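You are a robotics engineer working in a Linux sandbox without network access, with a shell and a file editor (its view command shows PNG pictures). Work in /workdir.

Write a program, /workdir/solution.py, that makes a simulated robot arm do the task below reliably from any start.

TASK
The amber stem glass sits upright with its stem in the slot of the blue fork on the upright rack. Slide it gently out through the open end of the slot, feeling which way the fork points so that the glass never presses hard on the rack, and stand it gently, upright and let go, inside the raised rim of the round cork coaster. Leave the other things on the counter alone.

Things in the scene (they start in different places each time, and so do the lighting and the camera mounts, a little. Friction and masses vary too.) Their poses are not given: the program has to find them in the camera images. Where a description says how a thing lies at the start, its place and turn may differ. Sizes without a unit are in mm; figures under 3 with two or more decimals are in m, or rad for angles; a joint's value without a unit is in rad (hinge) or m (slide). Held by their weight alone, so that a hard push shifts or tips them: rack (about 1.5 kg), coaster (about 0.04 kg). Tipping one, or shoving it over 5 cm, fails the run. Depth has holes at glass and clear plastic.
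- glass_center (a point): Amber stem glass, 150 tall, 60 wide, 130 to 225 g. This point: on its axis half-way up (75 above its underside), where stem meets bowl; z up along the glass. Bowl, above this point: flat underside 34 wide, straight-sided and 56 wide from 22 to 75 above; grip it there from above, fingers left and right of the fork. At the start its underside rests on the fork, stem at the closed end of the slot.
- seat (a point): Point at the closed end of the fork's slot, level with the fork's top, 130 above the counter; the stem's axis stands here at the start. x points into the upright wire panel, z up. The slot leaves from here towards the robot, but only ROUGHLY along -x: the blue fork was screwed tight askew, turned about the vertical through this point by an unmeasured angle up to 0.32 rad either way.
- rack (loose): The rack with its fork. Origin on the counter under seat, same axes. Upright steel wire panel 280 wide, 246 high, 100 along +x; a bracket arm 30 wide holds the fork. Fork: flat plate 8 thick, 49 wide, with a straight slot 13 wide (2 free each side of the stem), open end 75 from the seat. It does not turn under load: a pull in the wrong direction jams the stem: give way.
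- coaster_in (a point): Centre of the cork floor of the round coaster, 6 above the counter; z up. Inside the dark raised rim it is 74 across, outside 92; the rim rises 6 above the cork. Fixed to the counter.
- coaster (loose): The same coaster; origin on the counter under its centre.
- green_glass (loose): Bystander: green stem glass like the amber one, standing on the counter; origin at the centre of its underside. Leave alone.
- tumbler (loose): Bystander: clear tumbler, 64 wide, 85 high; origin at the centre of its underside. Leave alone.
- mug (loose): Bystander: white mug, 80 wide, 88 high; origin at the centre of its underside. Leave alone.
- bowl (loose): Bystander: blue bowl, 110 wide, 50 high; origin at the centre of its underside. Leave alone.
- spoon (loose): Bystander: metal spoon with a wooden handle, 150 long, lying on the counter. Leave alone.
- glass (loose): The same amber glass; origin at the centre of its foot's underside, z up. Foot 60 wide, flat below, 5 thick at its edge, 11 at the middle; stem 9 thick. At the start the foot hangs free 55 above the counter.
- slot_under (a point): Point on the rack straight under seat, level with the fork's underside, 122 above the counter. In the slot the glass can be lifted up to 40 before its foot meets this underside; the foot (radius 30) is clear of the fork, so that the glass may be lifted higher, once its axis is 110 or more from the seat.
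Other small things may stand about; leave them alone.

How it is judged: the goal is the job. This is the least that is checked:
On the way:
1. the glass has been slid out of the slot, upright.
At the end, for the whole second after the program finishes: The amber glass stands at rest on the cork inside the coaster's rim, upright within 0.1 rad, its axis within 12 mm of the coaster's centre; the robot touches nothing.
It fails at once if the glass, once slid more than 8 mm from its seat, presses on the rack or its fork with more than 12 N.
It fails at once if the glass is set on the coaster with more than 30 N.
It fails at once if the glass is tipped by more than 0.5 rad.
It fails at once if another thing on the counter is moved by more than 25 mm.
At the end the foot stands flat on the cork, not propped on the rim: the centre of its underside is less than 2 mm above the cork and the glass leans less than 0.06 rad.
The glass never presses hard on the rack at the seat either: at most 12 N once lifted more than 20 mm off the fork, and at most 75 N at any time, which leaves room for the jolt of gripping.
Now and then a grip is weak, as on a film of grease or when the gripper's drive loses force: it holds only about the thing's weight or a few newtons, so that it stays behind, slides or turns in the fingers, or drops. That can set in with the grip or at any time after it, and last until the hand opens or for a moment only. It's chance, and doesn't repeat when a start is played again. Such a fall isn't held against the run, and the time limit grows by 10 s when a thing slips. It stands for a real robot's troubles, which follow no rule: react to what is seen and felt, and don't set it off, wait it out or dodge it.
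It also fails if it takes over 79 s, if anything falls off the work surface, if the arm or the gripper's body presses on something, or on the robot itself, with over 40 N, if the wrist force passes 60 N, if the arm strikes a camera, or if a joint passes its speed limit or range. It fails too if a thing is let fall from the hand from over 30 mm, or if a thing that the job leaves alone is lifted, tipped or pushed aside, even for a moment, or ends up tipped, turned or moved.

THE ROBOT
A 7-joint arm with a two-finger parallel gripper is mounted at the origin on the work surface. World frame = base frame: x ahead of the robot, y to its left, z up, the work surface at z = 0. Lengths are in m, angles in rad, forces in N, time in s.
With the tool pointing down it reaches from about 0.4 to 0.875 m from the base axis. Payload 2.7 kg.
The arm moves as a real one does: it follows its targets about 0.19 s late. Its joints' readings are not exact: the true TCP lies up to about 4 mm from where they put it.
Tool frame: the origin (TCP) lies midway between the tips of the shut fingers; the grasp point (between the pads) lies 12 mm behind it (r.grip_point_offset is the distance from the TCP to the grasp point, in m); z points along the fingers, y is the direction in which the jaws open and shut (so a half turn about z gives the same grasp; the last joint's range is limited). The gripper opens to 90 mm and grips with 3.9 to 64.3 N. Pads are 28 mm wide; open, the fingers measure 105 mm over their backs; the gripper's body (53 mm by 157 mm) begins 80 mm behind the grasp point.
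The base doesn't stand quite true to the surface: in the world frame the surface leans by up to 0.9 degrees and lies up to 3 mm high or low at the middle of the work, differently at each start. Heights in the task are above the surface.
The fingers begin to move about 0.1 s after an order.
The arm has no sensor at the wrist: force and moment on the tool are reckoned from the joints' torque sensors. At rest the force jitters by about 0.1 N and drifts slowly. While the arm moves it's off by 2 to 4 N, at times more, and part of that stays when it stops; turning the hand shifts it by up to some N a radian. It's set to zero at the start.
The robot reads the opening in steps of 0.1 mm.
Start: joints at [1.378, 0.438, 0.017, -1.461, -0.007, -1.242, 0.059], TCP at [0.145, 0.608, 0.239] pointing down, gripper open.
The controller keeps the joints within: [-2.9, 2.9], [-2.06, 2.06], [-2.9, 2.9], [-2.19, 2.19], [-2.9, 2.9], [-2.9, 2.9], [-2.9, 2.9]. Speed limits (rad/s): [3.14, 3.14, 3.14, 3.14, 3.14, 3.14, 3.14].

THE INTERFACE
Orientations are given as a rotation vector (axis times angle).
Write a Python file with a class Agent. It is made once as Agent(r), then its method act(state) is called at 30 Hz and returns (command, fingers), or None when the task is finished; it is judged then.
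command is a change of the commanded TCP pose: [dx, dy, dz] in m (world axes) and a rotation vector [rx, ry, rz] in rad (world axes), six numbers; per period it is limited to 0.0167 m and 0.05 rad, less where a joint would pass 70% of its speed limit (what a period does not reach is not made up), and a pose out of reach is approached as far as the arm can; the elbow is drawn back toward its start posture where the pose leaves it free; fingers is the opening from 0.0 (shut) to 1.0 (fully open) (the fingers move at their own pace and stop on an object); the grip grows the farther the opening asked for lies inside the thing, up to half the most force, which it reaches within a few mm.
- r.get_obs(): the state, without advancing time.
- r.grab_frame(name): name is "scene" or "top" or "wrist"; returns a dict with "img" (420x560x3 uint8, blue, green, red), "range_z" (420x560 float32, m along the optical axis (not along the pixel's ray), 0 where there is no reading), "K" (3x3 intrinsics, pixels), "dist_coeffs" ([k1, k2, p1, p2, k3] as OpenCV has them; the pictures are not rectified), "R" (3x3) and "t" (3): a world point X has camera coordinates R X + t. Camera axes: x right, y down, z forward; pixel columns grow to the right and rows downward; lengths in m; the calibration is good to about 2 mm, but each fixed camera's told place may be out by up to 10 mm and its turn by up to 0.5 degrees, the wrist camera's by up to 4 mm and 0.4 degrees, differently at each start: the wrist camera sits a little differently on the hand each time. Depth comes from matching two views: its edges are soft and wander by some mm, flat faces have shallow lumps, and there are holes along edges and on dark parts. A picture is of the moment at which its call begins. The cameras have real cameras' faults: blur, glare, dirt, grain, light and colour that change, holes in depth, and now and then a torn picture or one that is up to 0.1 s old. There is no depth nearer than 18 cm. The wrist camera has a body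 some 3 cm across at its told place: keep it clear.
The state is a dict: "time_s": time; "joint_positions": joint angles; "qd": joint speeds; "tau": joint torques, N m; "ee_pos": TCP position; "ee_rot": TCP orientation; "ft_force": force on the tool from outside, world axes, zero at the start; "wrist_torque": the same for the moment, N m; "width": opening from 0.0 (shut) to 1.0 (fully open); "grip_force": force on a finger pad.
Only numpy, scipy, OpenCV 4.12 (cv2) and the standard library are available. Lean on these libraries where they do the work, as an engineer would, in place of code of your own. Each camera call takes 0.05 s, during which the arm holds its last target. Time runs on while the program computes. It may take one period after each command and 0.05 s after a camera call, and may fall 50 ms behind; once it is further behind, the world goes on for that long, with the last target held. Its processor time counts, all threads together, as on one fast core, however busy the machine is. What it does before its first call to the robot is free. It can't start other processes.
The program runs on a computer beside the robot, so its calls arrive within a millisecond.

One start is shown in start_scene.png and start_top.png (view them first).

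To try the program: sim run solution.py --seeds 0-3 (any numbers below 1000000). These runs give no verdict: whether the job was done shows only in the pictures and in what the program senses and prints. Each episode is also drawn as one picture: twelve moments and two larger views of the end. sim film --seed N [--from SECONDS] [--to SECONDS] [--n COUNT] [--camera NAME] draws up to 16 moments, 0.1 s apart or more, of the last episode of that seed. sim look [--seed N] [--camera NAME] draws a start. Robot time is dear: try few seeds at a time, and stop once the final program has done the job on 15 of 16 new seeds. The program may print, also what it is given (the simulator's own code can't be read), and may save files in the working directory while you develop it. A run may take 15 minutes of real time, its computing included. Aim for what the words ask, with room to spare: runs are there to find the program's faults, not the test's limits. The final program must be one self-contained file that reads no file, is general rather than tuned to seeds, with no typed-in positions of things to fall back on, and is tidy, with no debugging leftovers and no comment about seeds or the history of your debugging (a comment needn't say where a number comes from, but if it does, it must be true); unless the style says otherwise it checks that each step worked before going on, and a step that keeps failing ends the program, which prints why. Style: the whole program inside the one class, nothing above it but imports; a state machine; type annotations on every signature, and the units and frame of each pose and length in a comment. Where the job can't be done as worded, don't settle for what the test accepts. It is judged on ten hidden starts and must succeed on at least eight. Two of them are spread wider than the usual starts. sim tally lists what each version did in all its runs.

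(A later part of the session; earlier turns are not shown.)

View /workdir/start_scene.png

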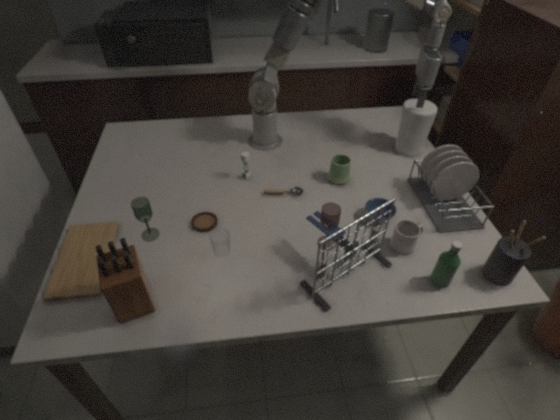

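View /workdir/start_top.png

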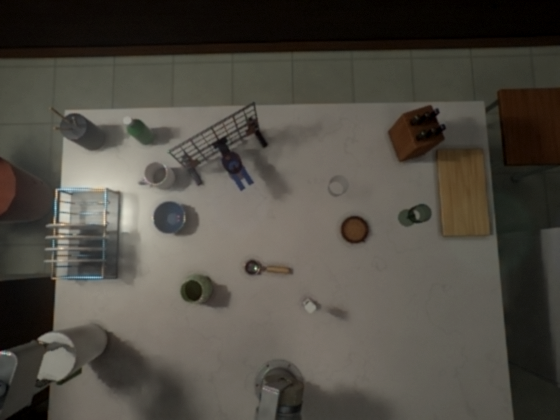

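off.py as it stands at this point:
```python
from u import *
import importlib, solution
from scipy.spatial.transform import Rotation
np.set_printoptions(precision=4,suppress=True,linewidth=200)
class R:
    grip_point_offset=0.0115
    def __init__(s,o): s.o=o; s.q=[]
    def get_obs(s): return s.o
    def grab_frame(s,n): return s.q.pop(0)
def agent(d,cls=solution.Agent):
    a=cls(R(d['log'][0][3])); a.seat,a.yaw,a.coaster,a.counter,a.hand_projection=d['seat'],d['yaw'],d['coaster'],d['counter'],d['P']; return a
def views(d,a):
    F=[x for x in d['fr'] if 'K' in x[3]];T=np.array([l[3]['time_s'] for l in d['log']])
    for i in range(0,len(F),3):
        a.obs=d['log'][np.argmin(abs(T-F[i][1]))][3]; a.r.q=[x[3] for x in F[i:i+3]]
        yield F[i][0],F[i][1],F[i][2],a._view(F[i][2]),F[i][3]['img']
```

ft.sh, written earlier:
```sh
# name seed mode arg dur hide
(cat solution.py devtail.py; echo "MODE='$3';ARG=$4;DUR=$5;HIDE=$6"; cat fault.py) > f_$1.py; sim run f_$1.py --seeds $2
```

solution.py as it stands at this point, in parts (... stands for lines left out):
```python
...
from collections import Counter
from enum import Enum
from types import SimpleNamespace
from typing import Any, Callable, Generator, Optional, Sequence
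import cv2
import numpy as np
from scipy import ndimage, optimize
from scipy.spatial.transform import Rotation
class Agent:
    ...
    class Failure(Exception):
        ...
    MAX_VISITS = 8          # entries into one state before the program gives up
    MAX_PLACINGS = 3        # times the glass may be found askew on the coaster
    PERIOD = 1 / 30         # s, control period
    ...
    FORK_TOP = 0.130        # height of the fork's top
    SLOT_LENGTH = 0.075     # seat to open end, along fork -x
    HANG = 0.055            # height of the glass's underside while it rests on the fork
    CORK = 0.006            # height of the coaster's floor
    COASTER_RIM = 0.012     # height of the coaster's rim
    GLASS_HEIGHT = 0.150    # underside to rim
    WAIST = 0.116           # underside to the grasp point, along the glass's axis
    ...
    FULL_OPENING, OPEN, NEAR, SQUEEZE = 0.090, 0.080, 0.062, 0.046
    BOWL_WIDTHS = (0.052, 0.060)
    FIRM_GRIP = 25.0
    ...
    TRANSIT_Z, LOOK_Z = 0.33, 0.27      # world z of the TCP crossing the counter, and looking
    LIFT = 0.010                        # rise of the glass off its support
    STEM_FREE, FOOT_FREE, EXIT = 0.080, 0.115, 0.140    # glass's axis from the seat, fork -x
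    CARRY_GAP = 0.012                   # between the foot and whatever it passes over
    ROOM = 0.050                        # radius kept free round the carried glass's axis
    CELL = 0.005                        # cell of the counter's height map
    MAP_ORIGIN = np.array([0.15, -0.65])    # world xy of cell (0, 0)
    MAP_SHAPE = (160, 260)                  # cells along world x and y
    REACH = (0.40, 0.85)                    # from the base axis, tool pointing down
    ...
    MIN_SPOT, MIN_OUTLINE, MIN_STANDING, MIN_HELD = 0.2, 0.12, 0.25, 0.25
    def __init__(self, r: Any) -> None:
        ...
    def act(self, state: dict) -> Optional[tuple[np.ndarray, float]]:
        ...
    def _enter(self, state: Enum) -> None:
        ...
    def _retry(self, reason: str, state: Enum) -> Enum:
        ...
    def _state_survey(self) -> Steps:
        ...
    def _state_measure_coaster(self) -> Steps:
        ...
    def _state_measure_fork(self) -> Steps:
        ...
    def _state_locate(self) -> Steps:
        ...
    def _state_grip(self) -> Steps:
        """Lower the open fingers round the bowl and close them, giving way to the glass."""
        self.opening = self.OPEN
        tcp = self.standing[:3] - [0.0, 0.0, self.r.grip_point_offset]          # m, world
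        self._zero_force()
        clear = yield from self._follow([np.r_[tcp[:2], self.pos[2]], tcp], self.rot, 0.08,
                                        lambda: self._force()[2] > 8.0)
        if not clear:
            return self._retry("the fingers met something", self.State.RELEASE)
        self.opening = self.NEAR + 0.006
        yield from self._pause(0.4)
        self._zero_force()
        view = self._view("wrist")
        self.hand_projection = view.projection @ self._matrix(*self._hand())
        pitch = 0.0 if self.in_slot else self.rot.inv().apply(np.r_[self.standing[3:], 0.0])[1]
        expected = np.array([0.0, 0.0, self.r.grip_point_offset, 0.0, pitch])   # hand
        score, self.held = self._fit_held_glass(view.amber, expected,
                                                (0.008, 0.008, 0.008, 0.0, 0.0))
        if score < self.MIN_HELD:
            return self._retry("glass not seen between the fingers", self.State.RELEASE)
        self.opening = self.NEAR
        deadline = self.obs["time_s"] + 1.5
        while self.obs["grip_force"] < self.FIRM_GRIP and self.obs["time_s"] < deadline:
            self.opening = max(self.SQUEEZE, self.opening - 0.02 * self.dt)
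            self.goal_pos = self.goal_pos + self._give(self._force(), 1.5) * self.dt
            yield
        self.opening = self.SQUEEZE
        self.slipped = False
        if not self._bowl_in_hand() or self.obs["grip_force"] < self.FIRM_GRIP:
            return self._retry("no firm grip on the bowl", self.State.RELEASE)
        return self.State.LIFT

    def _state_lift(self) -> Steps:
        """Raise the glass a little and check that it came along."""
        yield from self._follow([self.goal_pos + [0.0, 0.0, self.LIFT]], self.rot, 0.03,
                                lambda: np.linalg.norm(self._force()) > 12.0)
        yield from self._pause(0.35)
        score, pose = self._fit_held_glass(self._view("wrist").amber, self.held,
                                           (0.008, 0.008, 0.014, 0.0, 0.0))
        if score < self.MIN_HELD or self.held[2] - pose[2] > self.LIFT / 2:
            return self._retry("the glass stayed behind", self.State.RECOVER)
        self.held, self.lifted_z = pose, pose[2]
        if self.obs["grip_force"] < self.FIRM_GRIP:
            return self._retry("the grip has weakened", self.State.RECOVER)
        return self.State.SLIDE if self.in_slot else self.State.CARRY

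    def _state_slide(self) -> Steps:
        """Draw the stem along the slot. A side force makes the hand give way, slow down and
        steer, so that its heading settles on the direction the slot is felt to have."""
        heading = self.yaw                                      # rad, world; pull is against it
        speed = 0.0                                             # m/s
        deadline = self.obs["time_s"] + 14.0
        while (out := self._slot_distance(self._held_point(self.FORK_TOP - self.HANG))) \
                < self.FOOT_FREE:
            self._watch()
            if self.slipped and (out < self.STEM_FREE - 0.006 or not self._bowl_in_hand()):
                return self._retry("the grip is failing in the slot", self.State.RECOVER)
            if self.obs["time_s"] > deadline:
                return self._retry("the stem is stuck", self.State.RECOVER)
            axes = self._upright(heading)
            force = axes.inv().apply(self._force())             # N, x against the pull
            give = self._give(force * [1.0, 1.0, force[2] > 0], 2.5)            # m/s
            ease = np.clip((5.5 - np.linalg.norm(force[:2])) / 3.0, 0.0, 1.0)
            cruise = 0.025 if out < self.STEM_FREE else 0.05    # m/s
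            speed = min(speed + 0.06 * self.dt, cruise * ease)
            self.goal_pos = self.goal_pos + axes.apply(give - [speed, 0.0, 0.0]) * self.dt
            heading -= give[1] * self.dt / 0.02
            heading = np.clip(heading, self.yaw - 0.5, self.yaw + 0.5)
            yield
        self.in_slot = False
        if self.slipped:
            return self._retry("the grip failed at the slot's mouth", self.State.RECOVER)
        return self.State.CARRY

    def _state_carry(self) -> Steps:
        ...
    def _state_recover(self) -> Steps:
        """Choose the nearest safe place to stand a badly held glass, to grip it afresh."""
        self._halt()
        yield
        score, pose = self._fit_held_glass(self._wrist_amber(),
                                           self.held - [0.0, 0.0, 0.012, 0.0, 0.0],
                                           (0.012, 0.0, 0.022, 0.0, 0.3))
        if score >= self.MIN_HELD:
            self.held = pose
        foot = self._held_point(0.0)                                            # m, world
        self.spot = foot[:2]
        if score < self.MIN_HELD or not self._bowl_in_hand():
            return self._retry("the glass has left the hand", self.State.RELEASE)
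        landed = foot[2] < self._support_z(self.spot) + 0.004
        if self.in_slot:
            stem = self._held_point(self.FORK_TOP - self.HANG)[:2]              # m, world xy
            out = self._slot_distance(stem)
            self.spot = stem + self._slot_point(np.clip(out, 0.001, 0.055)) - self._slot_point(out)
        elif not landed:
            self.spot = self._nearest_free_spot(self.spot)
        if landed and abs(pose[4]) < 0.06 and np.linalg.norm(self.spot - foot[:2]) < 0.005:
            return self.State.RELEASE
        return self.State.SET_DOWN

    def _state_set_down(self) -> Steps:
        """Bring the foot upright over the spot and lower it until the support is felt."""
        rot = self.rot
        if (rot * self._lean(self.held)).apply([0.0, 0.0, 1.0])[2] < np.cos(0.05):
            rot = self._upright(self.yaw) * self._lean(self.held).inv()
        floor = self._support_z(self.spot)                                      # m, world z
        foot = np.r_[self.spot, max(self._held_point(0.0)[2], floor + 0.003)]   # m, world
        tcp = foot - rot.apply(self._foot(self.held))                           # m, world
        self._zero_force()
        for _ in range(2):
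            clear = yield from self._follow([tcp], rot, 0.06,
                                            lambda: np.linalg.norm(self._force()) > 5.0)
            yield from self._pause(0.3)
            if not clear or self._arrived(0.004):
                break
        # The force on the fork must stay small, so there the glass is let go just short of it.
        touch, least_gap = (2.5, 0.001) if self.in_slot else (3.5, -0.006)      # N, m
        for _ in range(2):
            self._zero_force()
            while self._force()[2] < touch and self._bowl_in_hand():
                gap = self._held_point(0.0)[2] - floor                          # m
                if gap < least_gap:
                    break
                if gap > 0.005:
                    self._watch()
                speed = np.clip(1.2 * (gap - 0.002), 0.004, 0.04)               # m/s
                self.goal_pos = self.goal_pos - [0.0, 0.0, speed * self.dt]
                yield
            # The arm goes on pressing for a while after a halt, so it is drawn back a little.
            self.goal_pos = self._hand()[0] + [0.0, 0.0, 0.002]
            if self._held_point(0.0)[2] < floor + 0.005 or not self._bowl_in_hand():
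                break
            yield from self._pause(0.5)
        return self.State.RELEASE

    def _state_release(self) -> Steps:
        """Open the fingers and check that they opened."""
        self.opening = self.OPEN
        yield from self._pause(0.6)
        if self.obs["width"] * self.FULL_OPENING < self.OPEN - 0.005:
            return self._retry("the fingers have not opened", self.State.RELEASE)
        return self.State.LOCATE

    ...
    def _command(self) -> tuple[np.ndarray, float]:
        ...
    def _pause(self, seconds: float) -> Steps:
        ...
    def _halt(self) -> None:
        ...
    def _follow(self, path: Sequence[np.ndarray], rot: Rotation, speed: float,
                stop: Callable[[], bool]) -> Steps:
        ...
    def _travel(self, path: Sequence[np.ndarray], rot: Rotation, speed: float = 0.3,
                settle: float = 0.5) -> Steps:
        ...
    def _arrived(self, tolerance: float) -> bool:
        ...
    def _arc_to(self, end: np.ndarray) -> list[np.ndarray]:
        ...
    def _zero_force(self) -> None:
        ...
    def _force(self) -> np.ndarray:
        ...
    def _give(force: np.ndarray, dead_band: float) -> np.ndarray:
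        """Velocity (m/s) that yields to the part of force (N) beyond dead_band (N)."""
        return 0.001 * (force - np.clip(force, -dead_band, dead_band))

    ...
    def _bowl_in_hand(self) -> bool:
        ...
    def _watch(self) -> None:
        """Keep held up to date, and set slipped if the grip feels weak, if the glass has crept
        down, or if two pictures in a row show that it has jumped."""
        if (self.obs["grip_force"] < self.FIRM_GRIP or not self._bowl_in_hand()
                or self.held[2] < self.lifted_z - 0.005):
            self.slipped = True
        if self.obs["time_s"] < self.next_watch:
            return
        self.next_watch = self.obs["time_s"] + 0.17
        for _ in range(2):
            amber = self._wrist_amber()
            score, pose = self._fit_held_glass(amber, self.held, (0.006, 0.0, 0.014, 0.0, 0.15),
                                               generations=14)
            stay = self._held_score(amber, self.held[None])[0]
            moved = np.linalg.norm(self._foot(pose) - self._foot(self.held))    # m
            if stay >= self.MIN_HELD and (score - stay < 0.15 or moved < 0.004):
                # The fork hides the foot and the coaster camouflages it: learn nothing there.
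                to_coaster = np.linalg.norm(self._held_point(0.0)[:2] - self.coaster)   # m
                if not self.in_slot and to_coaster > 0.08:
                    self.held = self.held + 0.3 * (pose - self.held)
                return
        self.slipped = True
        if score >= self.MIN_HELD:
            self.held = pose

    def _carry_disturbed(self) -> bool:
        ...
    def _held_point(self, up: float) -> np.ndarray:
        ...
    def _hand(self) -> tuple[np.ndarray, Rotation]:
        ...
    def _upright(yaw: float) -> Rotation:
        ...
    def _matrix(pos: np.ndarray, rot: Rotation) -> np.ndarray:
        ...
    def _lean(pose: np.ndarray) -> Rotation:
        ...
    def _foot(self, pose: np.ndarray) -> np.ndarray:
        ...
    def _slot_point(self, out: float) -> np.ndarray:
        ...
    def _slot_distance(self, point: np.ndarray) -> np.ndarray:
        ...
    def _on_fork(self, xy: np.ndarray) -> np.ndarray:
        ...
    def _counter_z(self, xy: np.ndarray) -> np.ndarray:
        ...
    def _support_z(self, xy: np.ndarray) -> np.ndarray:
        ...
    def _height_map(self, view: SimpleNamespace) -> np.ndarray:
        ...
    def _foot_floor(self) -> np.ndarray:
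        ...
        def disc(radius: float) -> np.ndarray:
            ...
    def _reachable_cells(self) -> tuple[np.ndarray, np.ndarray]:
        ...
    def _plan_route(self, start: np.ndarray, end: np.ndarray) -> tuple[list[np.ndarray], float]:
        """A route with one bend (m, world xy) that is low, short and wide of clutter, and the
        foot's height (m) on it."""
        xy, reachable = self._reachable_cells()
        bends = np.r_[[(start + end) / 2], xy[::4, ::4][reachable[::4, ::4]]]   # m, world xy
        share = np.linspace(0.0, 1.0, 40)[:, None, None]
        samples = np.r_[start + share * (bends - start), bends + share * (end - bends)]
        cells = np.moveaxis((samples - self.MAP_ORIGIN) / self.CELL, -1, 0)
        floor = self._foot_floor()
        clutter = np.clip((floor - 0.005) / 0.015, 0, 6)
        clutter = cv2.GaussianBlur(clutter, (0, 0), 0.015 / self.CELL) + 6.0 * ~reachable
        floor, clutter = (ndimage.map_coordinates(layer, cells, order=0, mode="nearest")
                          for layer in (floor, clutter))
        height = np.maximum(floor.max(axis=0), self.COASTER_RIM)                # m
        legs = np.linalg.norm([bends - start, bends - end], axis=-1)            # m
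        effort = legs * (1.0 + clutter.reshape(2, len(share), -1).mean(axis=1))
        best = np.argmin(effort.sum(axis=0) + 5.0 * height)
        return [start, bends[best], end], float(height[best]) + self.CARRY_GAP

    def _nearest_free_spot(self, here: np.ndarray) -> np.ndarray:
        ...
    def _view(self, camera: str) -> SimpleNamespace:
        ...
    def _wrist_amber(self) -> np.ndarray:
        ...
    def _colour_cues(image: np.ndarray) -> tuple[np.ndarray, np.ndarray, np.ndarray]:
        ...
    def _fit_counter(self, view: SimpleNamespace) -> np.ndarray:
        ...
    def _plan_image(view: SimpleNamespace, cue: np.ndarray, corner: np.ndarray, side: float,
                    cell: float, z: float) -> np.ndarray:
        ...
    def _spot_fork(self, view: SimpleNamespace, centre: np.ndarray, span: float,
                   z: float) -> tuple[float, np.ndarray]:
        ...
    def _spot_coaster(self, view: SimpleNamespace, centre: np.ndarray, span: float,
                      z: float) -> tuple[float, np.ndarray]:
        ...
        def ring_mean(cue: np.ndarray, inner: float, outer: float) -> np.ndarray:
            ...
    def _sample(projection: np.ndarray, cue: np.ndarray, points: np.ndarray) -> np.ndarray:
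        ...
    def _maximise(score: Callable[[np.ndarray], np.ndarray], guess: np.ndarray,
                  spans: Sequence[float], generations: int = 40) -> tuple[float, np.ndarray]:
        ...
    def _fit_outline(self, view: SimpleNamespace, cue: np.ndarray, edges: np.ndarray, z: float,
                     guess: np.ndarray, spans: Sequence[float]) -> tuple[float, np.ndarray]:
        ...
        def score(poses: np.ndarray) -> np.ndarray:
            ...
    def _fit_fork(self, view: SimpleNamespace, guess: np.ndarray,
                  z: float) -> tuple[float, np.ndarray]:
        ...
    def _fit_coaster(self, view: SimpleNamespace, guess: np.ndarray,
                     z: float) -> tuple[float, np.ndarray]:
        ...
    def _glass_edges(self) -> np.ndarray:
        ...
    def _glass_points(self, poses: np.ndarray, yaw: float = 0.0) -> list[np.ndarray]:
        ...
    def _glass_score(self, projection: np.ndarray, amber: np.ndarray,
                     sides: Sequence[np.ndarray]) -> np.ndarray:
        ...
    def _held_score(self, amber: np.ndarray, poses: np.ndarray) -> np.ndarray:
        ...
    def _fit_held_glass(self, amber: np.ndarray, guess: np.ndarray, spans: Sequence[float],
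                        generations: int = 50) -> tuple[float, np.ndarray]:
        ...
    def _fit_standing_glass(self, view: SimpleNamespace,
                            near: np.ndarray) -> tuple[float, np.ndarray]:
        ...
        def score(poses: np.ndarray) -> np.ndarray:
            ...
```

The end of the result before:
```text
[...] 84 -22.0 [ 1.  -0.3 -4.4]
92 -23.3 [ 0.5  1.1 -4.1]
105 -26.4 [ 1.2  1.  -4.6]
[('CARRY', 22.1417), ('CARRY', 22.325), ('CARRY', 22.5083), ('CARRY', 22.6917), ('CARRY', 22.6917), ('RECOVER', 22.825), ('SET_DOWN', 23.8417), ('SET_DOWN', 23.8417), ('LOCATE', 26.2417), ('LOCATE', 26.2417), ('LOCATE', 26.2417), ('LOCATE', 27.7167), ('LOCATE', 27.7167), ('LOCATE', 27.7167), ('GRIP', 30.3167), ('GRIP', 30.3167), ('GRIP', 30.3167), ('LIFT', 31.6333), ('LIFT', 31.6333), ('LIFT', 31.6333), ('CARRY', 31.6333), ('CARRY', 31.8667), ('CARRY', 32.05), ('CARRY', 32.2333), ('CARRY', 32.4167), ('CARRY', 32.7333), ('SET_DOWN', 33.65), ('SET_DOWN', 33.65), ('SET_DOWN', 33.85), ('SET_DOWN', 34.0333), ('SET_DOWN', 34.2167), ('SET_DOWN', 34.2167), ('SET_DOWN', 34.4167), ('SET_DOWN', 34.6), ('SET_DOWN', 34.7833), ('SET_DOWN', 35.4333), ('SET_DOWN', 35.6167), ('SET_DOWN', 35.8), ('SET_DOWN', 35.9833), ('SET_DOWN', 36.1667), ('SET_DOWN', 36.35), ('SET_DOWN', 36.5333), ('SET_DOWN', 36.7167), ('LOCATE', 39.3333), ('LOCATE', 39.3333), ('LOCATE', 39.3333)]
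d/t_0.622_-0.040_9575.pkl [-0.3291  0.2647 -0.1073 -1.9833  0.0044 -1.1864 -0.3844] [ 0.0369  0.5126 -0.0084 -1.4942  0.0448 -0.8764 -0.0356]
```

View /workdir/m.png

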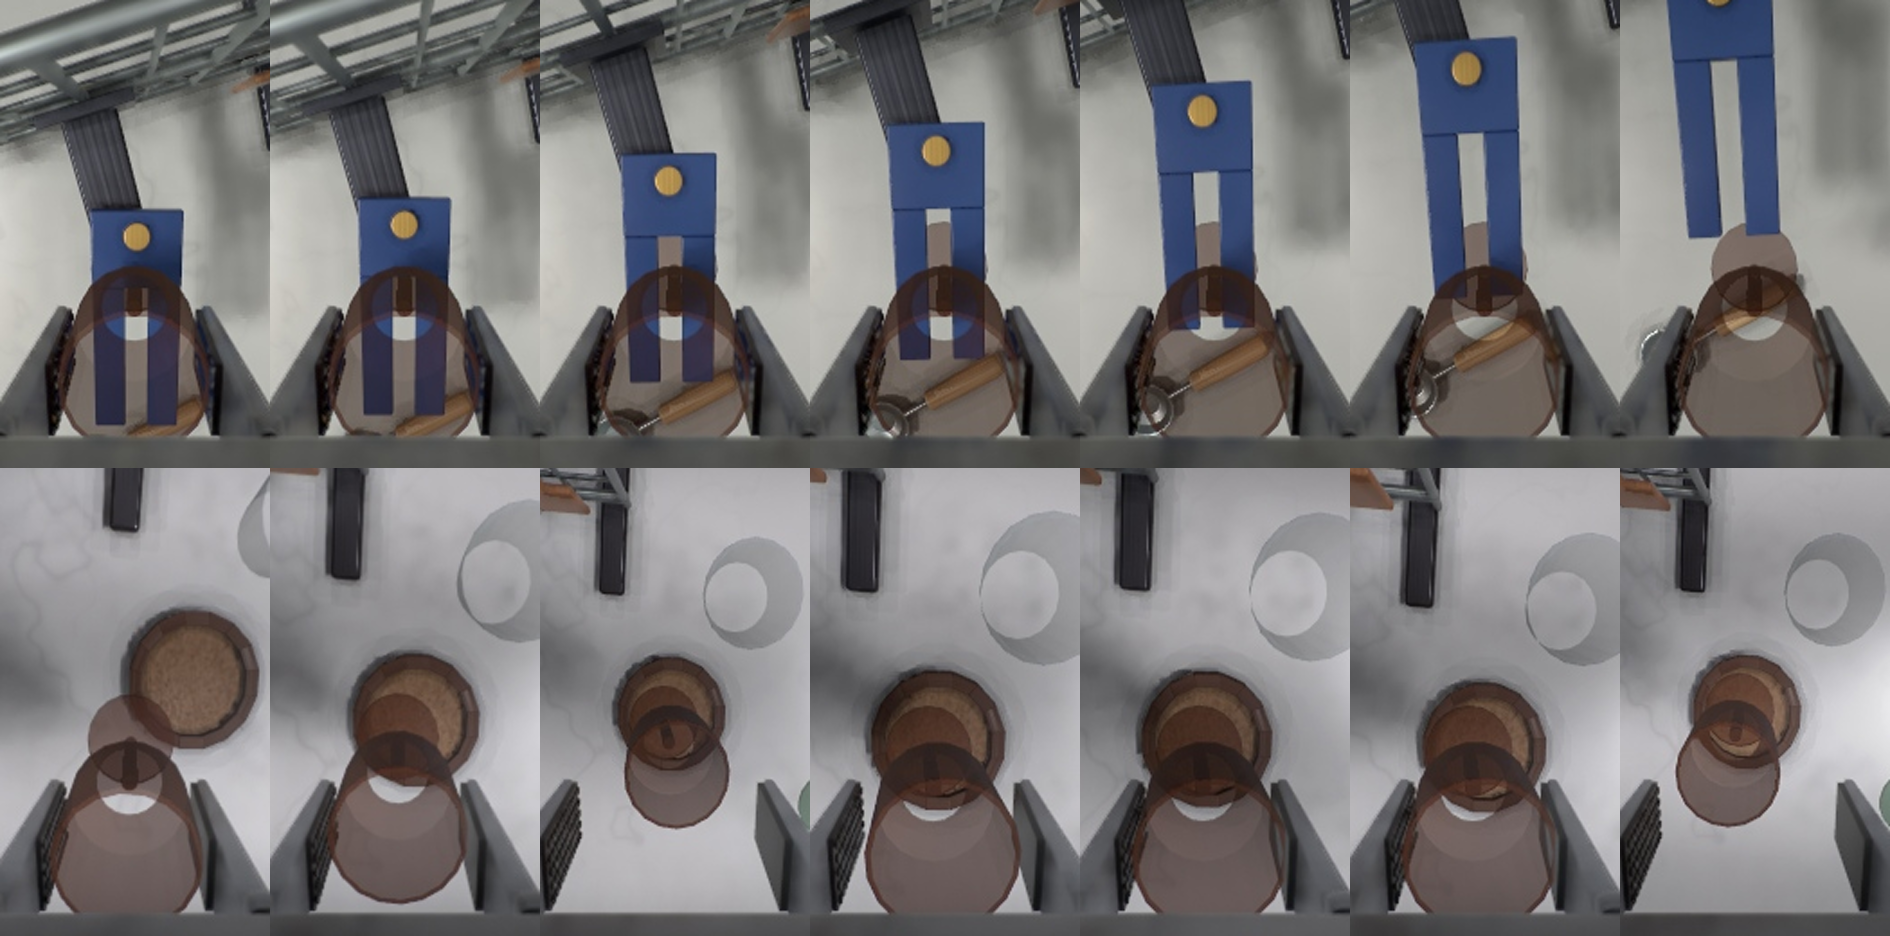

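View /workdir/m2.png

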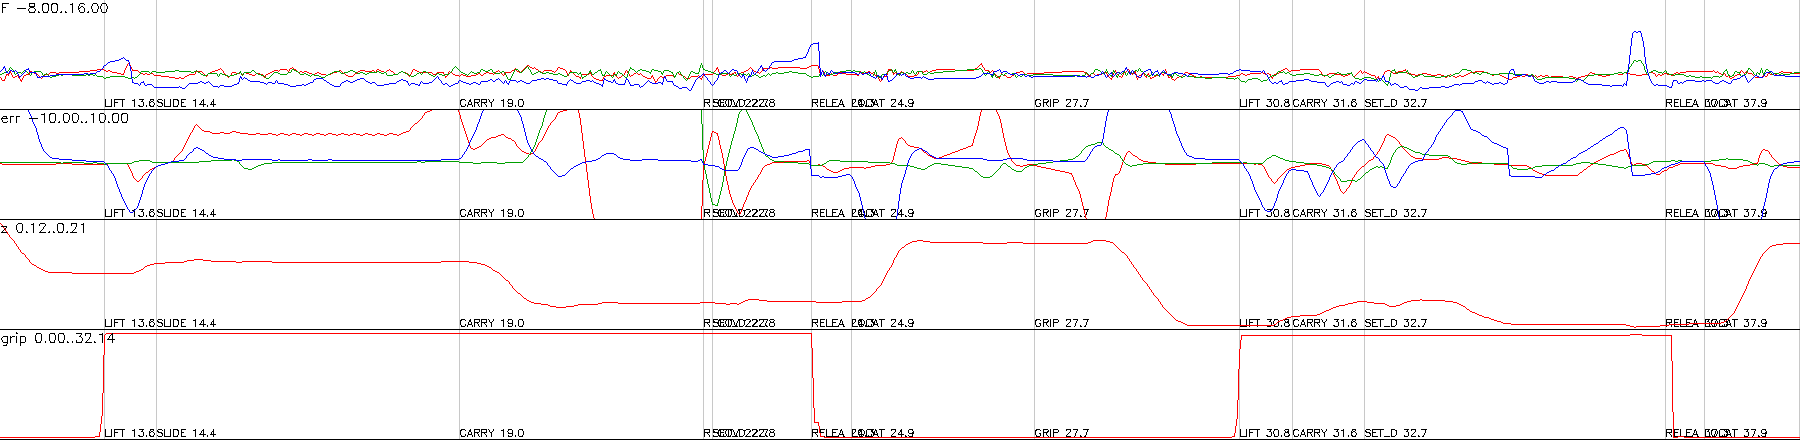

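```bash
cd /workdir; python3 -c "
from off import *
from scipy.signal import lfilter
for p in sorted(glob.glob('d/t_*')+glob.glob('old/t_*')):
  d=pickle.load(open(p,'rb'));a=agent(d);n=np.array([-np.sin(a.yaw),np.cos(a.yaw)])
  L=[l for l in d['log'] if l[0]=='SLIDE' and a._slot_distance(l[3]['ee_pos'])<.08][:85];f=np.array([l[2][:2]@n for l in L]);y=np.array([(l[3]['ee_pos'][:2]-a.seat)@n for l in L])*1e3
  g=lfilter([.25],[1,-.75],f-f[0])+f[0]
  print(p[-22:],'pre-grip zero %.1f..%.1f mean %.1f | at rest %.1f | y %.1f..%.1f'%(g.min(),g.max(),g.mean(),f[0],y.min(),y.max()))
"
```

```text
_0.598_+0.118_8893.pkl pre-grip zero -2.5..1.2 mean -1.1 | at rest -2.2 | y -1.9..2.0
_0.599_+0.025_9070.pkl pre-grip zero -0.3..0.8 mean 0.3 | at rest 0.6 | y -4.7..-1.4
_0.619_+0.054_9922.pkl pre-grip zero -0.0..2.2 mean 1.4 | at rest 1.7 | y -3.6..0.0
_0.622_-0.040_9575.pkl pre-grip zero -0.4..0.7 mean 0.2 | at rest 0.6 | y -1.9..-0.0
_0.630_+0.016_8724.pkl pre-grip zero -0.3..3.4 mean 2.0 | at rest -0.3 | y -19.7..-0.9
_0.543_+0.168_8455.pkl pre-grip zero -0.1..2.8 mean 0.9 | at rest 0.1 | y -2.6..-0.8
_0.545_+0.120_8306.pkl pre-grip zero -1.8..0.4 mean -0.4 | at rest -0.7 | y 2.4..2.8
_0.553_+0.178_8443.pkl pre-grip zero -2.0..0.1 mean -0.6 | at rest -0.0 | y -1.3..0.1
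_0.572_+0.067_7672.pkl pre-grip zero -0.9..1.1 mean 0.3 | at rest 0.5 | y -2.9..-0.3
_0.585_-0.011_8246.pkl pre-grip zero -0.3..0.9 mean 0.2 | at rest 0.4 | y -2.2..0.3
_0.590_+0.115_7722.pkl pre-grip zero -0.1..1.4 mean 0.8 | at rest 0.7 | y -1.3..-1.1
_0.590_+0.115_8313.pkl pre-grip zero -1.4..0.2 mean -0.5 | at rest 0.2 | y -1.1..-0.6
_0.714_+0.095_8256.pkl pre-grip zero -1.1..0.1 mean -0.4 | at rest -0.0 | y -3.8..-0.4
```

```bash
cd /workdir; python3 -c "
from off import *
R=[]
for p in ('d/t_0.599*','d/t_0.619*','old/t_0.714*','old/t_0.545*'):
  d=load(glob.glob(p)[0]);a=agent(d);n=np.array([-np.sin(a.yaw),np.cos(a.yaw)])
  L=[l for l in d['log'] if l[0] in('LIFT','SLIDE')][-165:]
  print(np.array([(l[3]['ee_pos'][:2]-a.seat)@n*1e3 for l in L[::7]]).round(1));print(np.array([(l[1][:2]-a.seat)@n*1e3 for l in L[::7]]).round(1))
  F=[x for x in d['fr'] if x[0]=='SLIDE'];c=lambda x:cv2.resize(x[3]['img'][150:270,230:320],None,fx=3.5,fy=3.5,interpolation=cv2.INTER_CUBIC)
  G=[x for x in d['fr'] if x[0]=='GRIP']
  R.append(np.hstack([c(G[-1])]+[c(F[i]) for i in (0,4,8,12,16)]))
cv2.imwrite('m.png',np.vstack(R))"
```

View /workdir/m.png

```text
[  -3.2   -3.3   -4.2   -4.3   -3.2   -4.7   -3.    -1.8   -2.9   -3.6   -3.8   -3.6   -3.4   -3.4   -3.3   -3.3   -3.4   -3.3 -187.8 -188.1 -188.1]
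[  -3.8   -3.8   -3.8   -3.8   -3.8   -3.8   -3.8   -3.8   -3.8   -3.8   -3.8   -3.8   -3.8   -3.8   -3.8   -3.8   -3.8   -3.8 -188.3 -188.3 -188.3]
[-2.2 -1.8 -1.9 -1.8 -1.9 -3.3 -1.  -0.2 -1.3 -1.6 -1.6 -1.6 -1.6 -1.6 -1.6 -1.6 -1.6 -1.6]
[-2. -2. -2. -2. -2. -2. -2. -2. -2. -2. -2. -2. -2. -2. -2. -2. -2. -2.]
[-2.3 -2.3 -2.4 -2.5 -1.2 -1.5 -0.8 -3.7 -2.  -1.8 -1.8 -1.8 -1.8 -1.8 -1.8 -1.8 -1.8 -1.8]
[-2.2 -2.2 -2.2 -2.2 -2.2 -2.2 -2.2 -2.2 -2.2 -2.2 -2.2 -2.2 -2.2 -2.2 -2.2 -2.2 -2.2 -2.2]
[0.5 0.8 1.  0.7 1.8 1.8 2.1 2.5 2.5 2.8 2.8 2.7 2.5 2.4 2.4 2.4 2.4 2.4 2.4 2.4 2.6]
[0.4 0.4 0.4 0.4 2.1 2.1 2.1 2.1 2.1 2.1 2.1 2.1 2.1 2.1 2.1 2.1 2.1 2.1 2.1 2.1 2.1]
```

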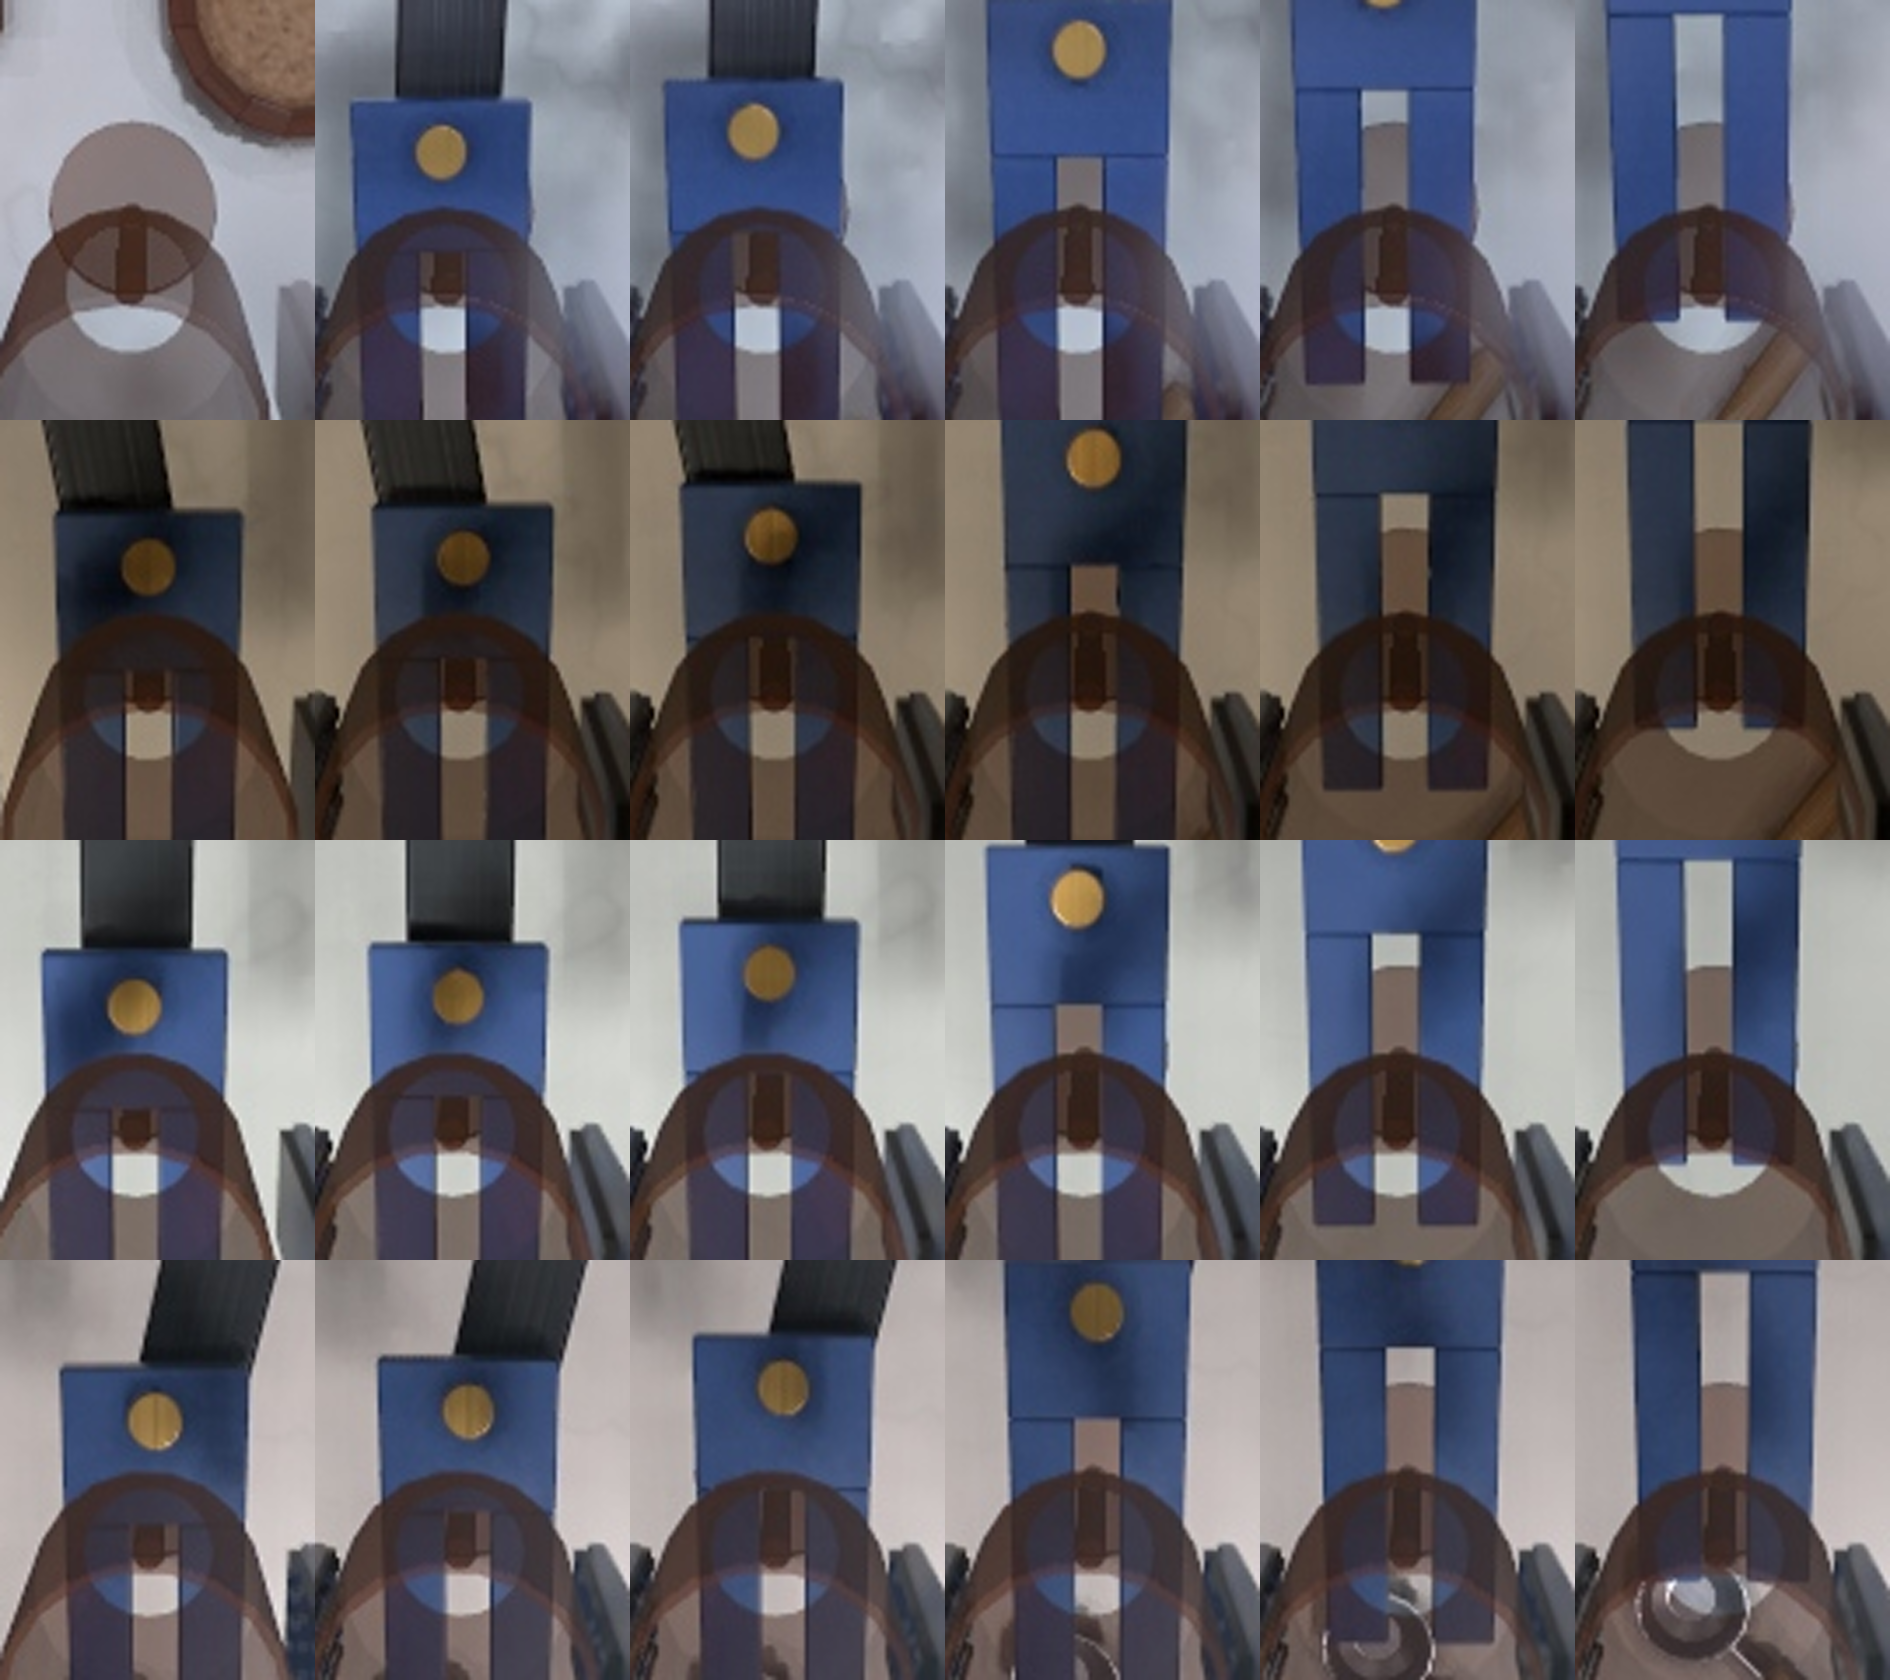

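```bash
cd /workdir; cat > e5.py <<'E'
exec(open('ed.py').read())
a=s.index("        # The force on the fork must stay small");b=s.index("    def _state_release")
s=s[:a]+'''        if self.in_slot:        # pressing on the fork is not allowed, so let go just short of it
            return self.State.RELEASE
        self._zero_force()
        while self._bowl_in_hand():
            gap = self._held_point(0.0)[2] - floor                              # m
            lead = self._hand()[0][2] - self.goal_pos[2]    # m by which the command runs ahead
            if self._force()[2] > (3.5 if gap < 0.005 else 6.0) or gap - lead < -0.007:
                break
            if gap > 0.005:
                self._watch()
            speed = np.clip(1.2 * (gap - 0.002), 0.004, 0.04)                   # m/s
            self.goal_pos = self.goal_pos - [0.0, 0.0, speed * self.dt]
            yield
        # The arm goes on pressing for a while after a halt, so it is drawn back a little.
        self.goal_pos = self._hand()[0] + [0.0, 0.0, 0.002]
        return self.State.RELEASE

'''+s[b:]
rep("""        foot = np.r_[self.spot, max(self._held_point(0.0)[2], floor + 0.003)]   # m, world
""","""        z = floor + 0.003 if self.in_slot else max(floor + 0.003, self._held_point(0.0)[2])
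        foot = np.r_[self.spot, z]                                              # m, world
""")
rep("self._follow([tcp], rot, 0.06,","self._follow([tcp], rot, 0.025 if self.in_slot else 0.06,")
rep("""        pitch = 0.0 if self.in_slot else self.rot.inv().apply(np.r_[self.standing[3:], 0.0])[1]
        expected = np.array([0.0, 0.0, self.r.grip_point_offset, 0.0, pitch])   # hand
""","""        lean = self.rot.inv().apply(np.r_[self.standing[3:], 0.0])[:2]          # rad, hand
        expected = np.r_[0.0, 0.0, self.r.grip_point_offset, lean * (not self.in_slot)]
""")
rep("""        score, pose = self._fit_held_glass(self._view("wrist").amber, self.held,
                                           (0.008, 0.008, 0.014, 0.0, 0.0))""","""        lean = 0.0 if self.in_slot else 0.08        # rad; the fork hides the foot that shows it
        score, pose = self._fit_held_glass(self._view("wrist").amber, self.held,
                                           (0.008, 0.008, 0.014, lean, lean))""")
rep("(0.012, 0.0, 0.022, 0.0, 0.3))","(0.012, 0.003, 0.022, 0.1, 0.3))")
rep("abs(pose[4]) < 0.06","np.linalg.norm(pose[3:]) < 0.06")
rep("""self._fit_held_glass(amber, self.held, (0.006, 0.0, 0.014, 0.0, 0.15),
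                                               generations=14)""","""self._fit_held_glass(amber, self.held,
                                               (0.006, 0.0, 0.014, 0.04, 0.15), generations=16)""")
rep("""        speed = 0.0                                             # m/s
""","""        speed = 0.0                                             # m/s
        felt = np.zeros(3)                                      # N, world, smoothed
""")
rep("""            force = axes.inv().apply(self._force())             # N, x against the pull
            give = self._give(force * [1.0, 1.0, force[2] > 0], 2.5)            # m/s
            ease = np.clip((5.5 - np.linalg.norm(force[:2])) / 3.0, 0.0, 1.0)
""","""            felt += 0.35 * (self._force() - felt)
            force = axes.inv().apply(felt)                      # N, x against the pull
            give = self._give(force * [0.5, 1.0, force[2] > 0], 1.6)            # m/s
            ease = np.clip((6.0 - np.linalg.norm(force[:2])) / 4.0, 0.0, 1.0)
""")
rep("heading -= give[1] * self.dt / 0.02","heading -= give[1] * self.dt / 0.02                 # 1 rad per 20 mm given way")
rep("return 0.001 * (force","return 0.002 * (force")
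rep("""        bends = np.r_[[(start + end) / 2], xy[::4, ::4][reachable[::4, ::4]]]   # m, world xy
""","""        bends = xy[::3, ::3][reachable[::3, ::3]]                               # m, world xy
        bends = bends[np.linalg.norm(bends - end, axis=1) > 0.11]
""")
rep("""wide of clutter, and the
        foot's height (m) on it.""","""wide of clutter, and the
        foot's height (m) on it. The bend lies off the coaster, where the foot can be seen well.""")
open('solution.py','w').write(s)
E
python3 e5.py; sed -i 's/0.6 \/ 90/2.5 \/ 90/' fault.py; cat > t6.py <<'E'
from off import *
for p in sorted(glob.glob('d/t_0.6*')+glob.glob('old/t_0.590*8313*')):
    d=load(p);a=agent(d);F=[x for x in d['fr'] if x[0]=='CARRY' and x[1]<26];G=[x for x in d['fr'] if x[0]=='LIFT'][0]
    am=lambda x:a._colour_cues(x[3]['img'])[2]
    s,h=a._fit_held_glass(am(G),np.array([0,0,.01,0,0]),(.008,.008,.014,0,0));o=''
    for x in F[:14]:
        s,q=a._fit_held_glass(am(x),h,(.006,0,.014,.04,.15),generations=16);h=h+.3*(q-h);o+=str((a._foot(h)*1e3).round(1))
    print(o,(h*1e3).round(1),'ref',(a._foot(a._fit_held_glass(am(x),h,(.006,.004,.014,.04,.15),generations=90)[1])*1e3).round(1))
d=load(glob.glob('d/t_0.622*')[0]);a=agent(d);G=[x for x in d['fr'] if x[0]=='LIFT'][-1]
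print(a._fit_held_glass(am(G),np.array([0,-.002,.011,.07,.069]),(.008,.008,.014,.08,.08)))
E
python3 t6.py; mv d/t_* old/;  bash ft.sh a 13 heading 0.25 0 0; bash ft.sh b 16 slot 0.062 99 1;  bash ft.sh c 17 slot 0.082 99 1
```

```text
[  -0.5    1.3 -107.1][  -0.6    1.3 -106.4][  -0.5    1.6 -105.9][  -0.6    1.6 -105.6][  -0.9    1.6 -105.5][  -0.8    1.5 -105.3][  -0.7    1.5 -105.2][  -0.5    1.5 -105. ][  -0.5    1.4 -105. ][  -0.5    1.4 -105. ][  -0.5    1.5 -105.1][  -0.7    1.9 -105.5][  -0.8    1.7 -105.3][  -0.7    1.6 -105.3] [ 0.7  1.1 10.7  4.3 12.5] ref [  -0.5    1.8 -106.6]
[  -0.6    0.4 -105.5][  -0.9    0.2 -105.2][  -1.1    0.1 -105. ][  -1.3    0.  -104.9][  -1.6   -0.  -104.8][  -1.8   -0.1 -104.7][  -1.8   -0.1 -104.7][  -1.6   -0.  -104.7][  -1.6   -0.  -104.7][  -1.5   -0.  -104.6][  -1.4   -0.  -104.7][  -1.8   -0.1 -104.7][  -1.8   -0.1 -104.5][  -1.7   -0.1 -104.6] [ 0.6  0.4 11.4 -4.6 19.7] ref [  -1.5   -0.5 -104.5]
[  -0.9    1.7 -106.3][  -1.3    1.7 -106.2][  -1.8    1.8 -106.1][  -2.1    1.8 -105.9][  -2.4    1.8 -105.8][  -2.6    1.8 -105.6][  -2.7    1.8 -105.5][  -2.7    1.8 -105.5][  -2.9    1.8 -105.6][  -2.9    1.8 -105.6][  -3.     1.7 -105.6][  -3.1    1.6 -105.9][  -3.     1.6 -105.9][  -2.9    1.6 -105.8] [ 0.   1.6 10.2  0.1 25.2] ref [  -3.2    0.5 -106.3]
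[  -0.8   -0.3 -105. ][  -1.2   -0.1 -105. ][  -1.5   -0.1 -105.4][  -1.7   -0.1 -105.1][  -1.8   -0.1 -104.8][  -1.9   -0.1 -104.6][  -2.    -0.2 -104.7][  -2.1   -0.2 -104.9][  -2.2   -0.2 -104.9][  -2.2   -0.1 -104.6][  -2.4   -0.1 -104.5][  -2.4   -0.1 -104.5][  -2.4   -0.1 -104.5][  -2.3   -0.1 -104.6] [ 0.  -0.5 11.4  4.  19.9] ref [  -2.     0.1 -105.3]
(np.float64(0.5247786641120911), array([0.0012, 0.0006, 0.0139, 0.0559, 0.0855]))
seed 13: ran (31.64 s, 0.62 s of it while the program computed)
  peaks (forces smoothed over 0.04 s; joint_speed as a share of its limit): {'wrist_N': 2.91, 'joint_speed': 0.36}
  printed:
    The glass stands on the cork, 3.2 mm from the centre.
    | SURVEY@0.0 sf0.65 sc0.70 | MEASURE_COASTER@1.0 sc0.96 C0.43[ 0.5838 -0.2631] sc0.95 C0.43[ 0.582  -0.2658] | MEASURE_FORK@7.5 sf0.69 F0.61[ 0.63   0.016 -0.147] e[ 2.  -2.6  0. ] | LOCATE@9.5 S0.67[630  15 176  21   6] | GRIP@11.2 G0.62[ 0 -1  9  0  0] | LIFT@13.9 G0.50[-1  1  7  0  0] | SLIDE@14.7 | CARRY@19.9 route [[0.49, 0.02], [0.48, -0.04], [0.58, -0.26]] h0.032 | SET_DOWN@24.7 held[ 0.4  0.8  9.5 -7.7 32.6] gap0.1 | RELEASE@27.9 | LOCATE@28.5 S0.78[ 583 -262  125   -1    8] C0.42[ 0.5791 -0.2616] | DONE@29.9
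    peakF {'GRIP': 2.9, 'LIFT': 6.9, 'SLIDE': 6.6, 'CARRY': 2.6, 'SET_DOWN': 2.6}
    watch n 63 min stay 0.42 max gain 0.13
    /workdir/d/t_0.630_+0.016_347.pkl
seed 13 drawn, picture: /workdir/pics/film_23_13.png
1 run
seed 16: ran (36.96 s, 0.94 s of it while the program computed)
  peaks (forces smoothed over 0.04 s; joint_speed as a share of its limit): {'wrist_N': 2.56, 'joint_speed': 0.36}
  printed:
    17.6 s, SLIDE: the grip is failing in the slot
    The glass stands on the cork, 1.6 mm from the centre.
    | SURVEY@0.0 sf0.52 sc0.62 | MEASURE_COASTER@1.0 sc0.86 C0.38[ 0.5579 -0.227 ] sc0.90 C0.43[ 0.5575 -0.225 ] | MEASURE_FORK@7.3 sf0.61 F0.58[ 0.622 -0.04   0.018] e[-1.9  0.8  0. ] | LOCATE@8.9 S0.69[622 -41 178  15  13] | GRIP@10.8 G0.61[-1 -1  8  0  0] | LIFT@13.5 G0.63[ 0  0 10  0  0] | SLIDE@14.3 <<LOOSE 17.36>> !!the grip is failing in the slot | RECOVER@17.6 G0.80[  7  -1   1 -26  16] | SET_DOWN@17.8 held[  7.   -1.    0.6 -26.4  15.6] gap3.9 | RELEASE@18.5 | LOCATE@19.1 S0.74[556 -40 178  15   8] | GRIP@20.5 G0.63[ 0  0 11  0  0] | LIFT@23.3 G0.59[-1  0  9  0  0] | SLIDE@24.1 | CARRY@26.1 route [[0.48, -0.04], [0.46, -0.09], [0.56, -0.23]] h0.025 | SET_DOWN@30.1 held[-0.4  0.1  9.8 -6.3 13.2] gap-0.5 | RELEASE@33.1 | LOCATE@33.7 S0.62[ 561 -225  130  -10    4] C0.41[ 0.5591 -0.2252] | DONE@35.1
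    peakF {'GRIP': 2.8, 'LIFT': 3.1, 'SLIDE': 3.2, 'CARRY': 3.1, 'SET_DOWN': 3.7}
    watch n 59 min stay 0.01 max gain 0.76
    /workdir/d/t_0.622_-0.040_623.pkl
seed 16 drawn, picture: /workdir/pics/film_24_16.png
1 run
seed 17: ran (29.97 s, 2.66 s of it while the program computed)
  peaks (forces smoothed over 0.04 s; joint_speed as a share of its limit): {'wrist_N': 3.96, 'joint_speed': 0.37}
  printed:
    19.5 s, SLIDE: the grip failed at the slot's mouth
    19.6 s, RECOVER: the glass has left the hand
    21.0 s, LOCATE: no upright glass below the hand
    22.4 s, LOCATE: no upright glass below the hand
    23.7 s, LOCATE: no upright glass below the hand
    24.9 s, LOCATE: no upright glass below the hand
    26.0 s, LOCATE: no upright glass below the hand
    27.0 s, LOCATE: no upright glass below the hand
    28.1 s, LOCATE: no upright glass below the hand
    Stopped in LOCATE: LOCATE was tried 8 times without success
    | SURVEY@0.0 sf0.61 sc0.73 | MEASURE_COASTER@1.0 sc0.95 C0.44[ 0.504  -0.2434] sc0.97 C0.44[ 0.5052 -0.2464] | MEASURE_FORK@7.3 sf0.62 F0.62[ 0.619  0.054 -0.206] e[3.4 0.4 0. ] | LOCATE@9.4 S0.70[618  52 178  31   1] | GRIP@11.3 G0.66[-1 -1  6  0  0] | LIFT@13.9 G0.58[0 1 9 0 0] | SLIDE@14.7 <<LOOSE 18.54>> !!the grip failed at the slot's mouth | RECOVER@19.5 G0.16[  8  -2  19  11 136] !!the glass has left the hand | RELEASE@19.6 | LOCATE@20.2 S0.07[ 449   50  126 -157    6] !!no upright glass below the hand | LOCATE@21.0 S0.13[504 136 127 144 167] !!no upright glass below the hand | LOCATE@22.4 S0.08[494 140 123 120  79] !!no upright glass below the hand | LOCATE@23.7 S0.05[494 138 127 146  79] !!no upright glass below the hand | LOCATE@24.9 S0.06[495 140 123 120  65] !!no upright glass below the hand | LOCATE@26.0 S0.06[495 139 127 135  98] !!no upright glass below the hand | LOCATE@27.0 S0.07[496 139 127 131  82] !!no upright glass below the hand | LOCATE@28.1
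    peakF {'GRIP': 1.7, 'LIFT': 3.6, 'SLIDE': 4.5, 'CARRY': 0.0, 'SET_DOWN': 0.0}
    watch n 30 min stay -0.05 max gain 0.22
    /workdir/d/t_0.619_+0.054_845.pkl
seed 17 drawn, picture: /workdir/pics/film_25_17.png
1 run
```

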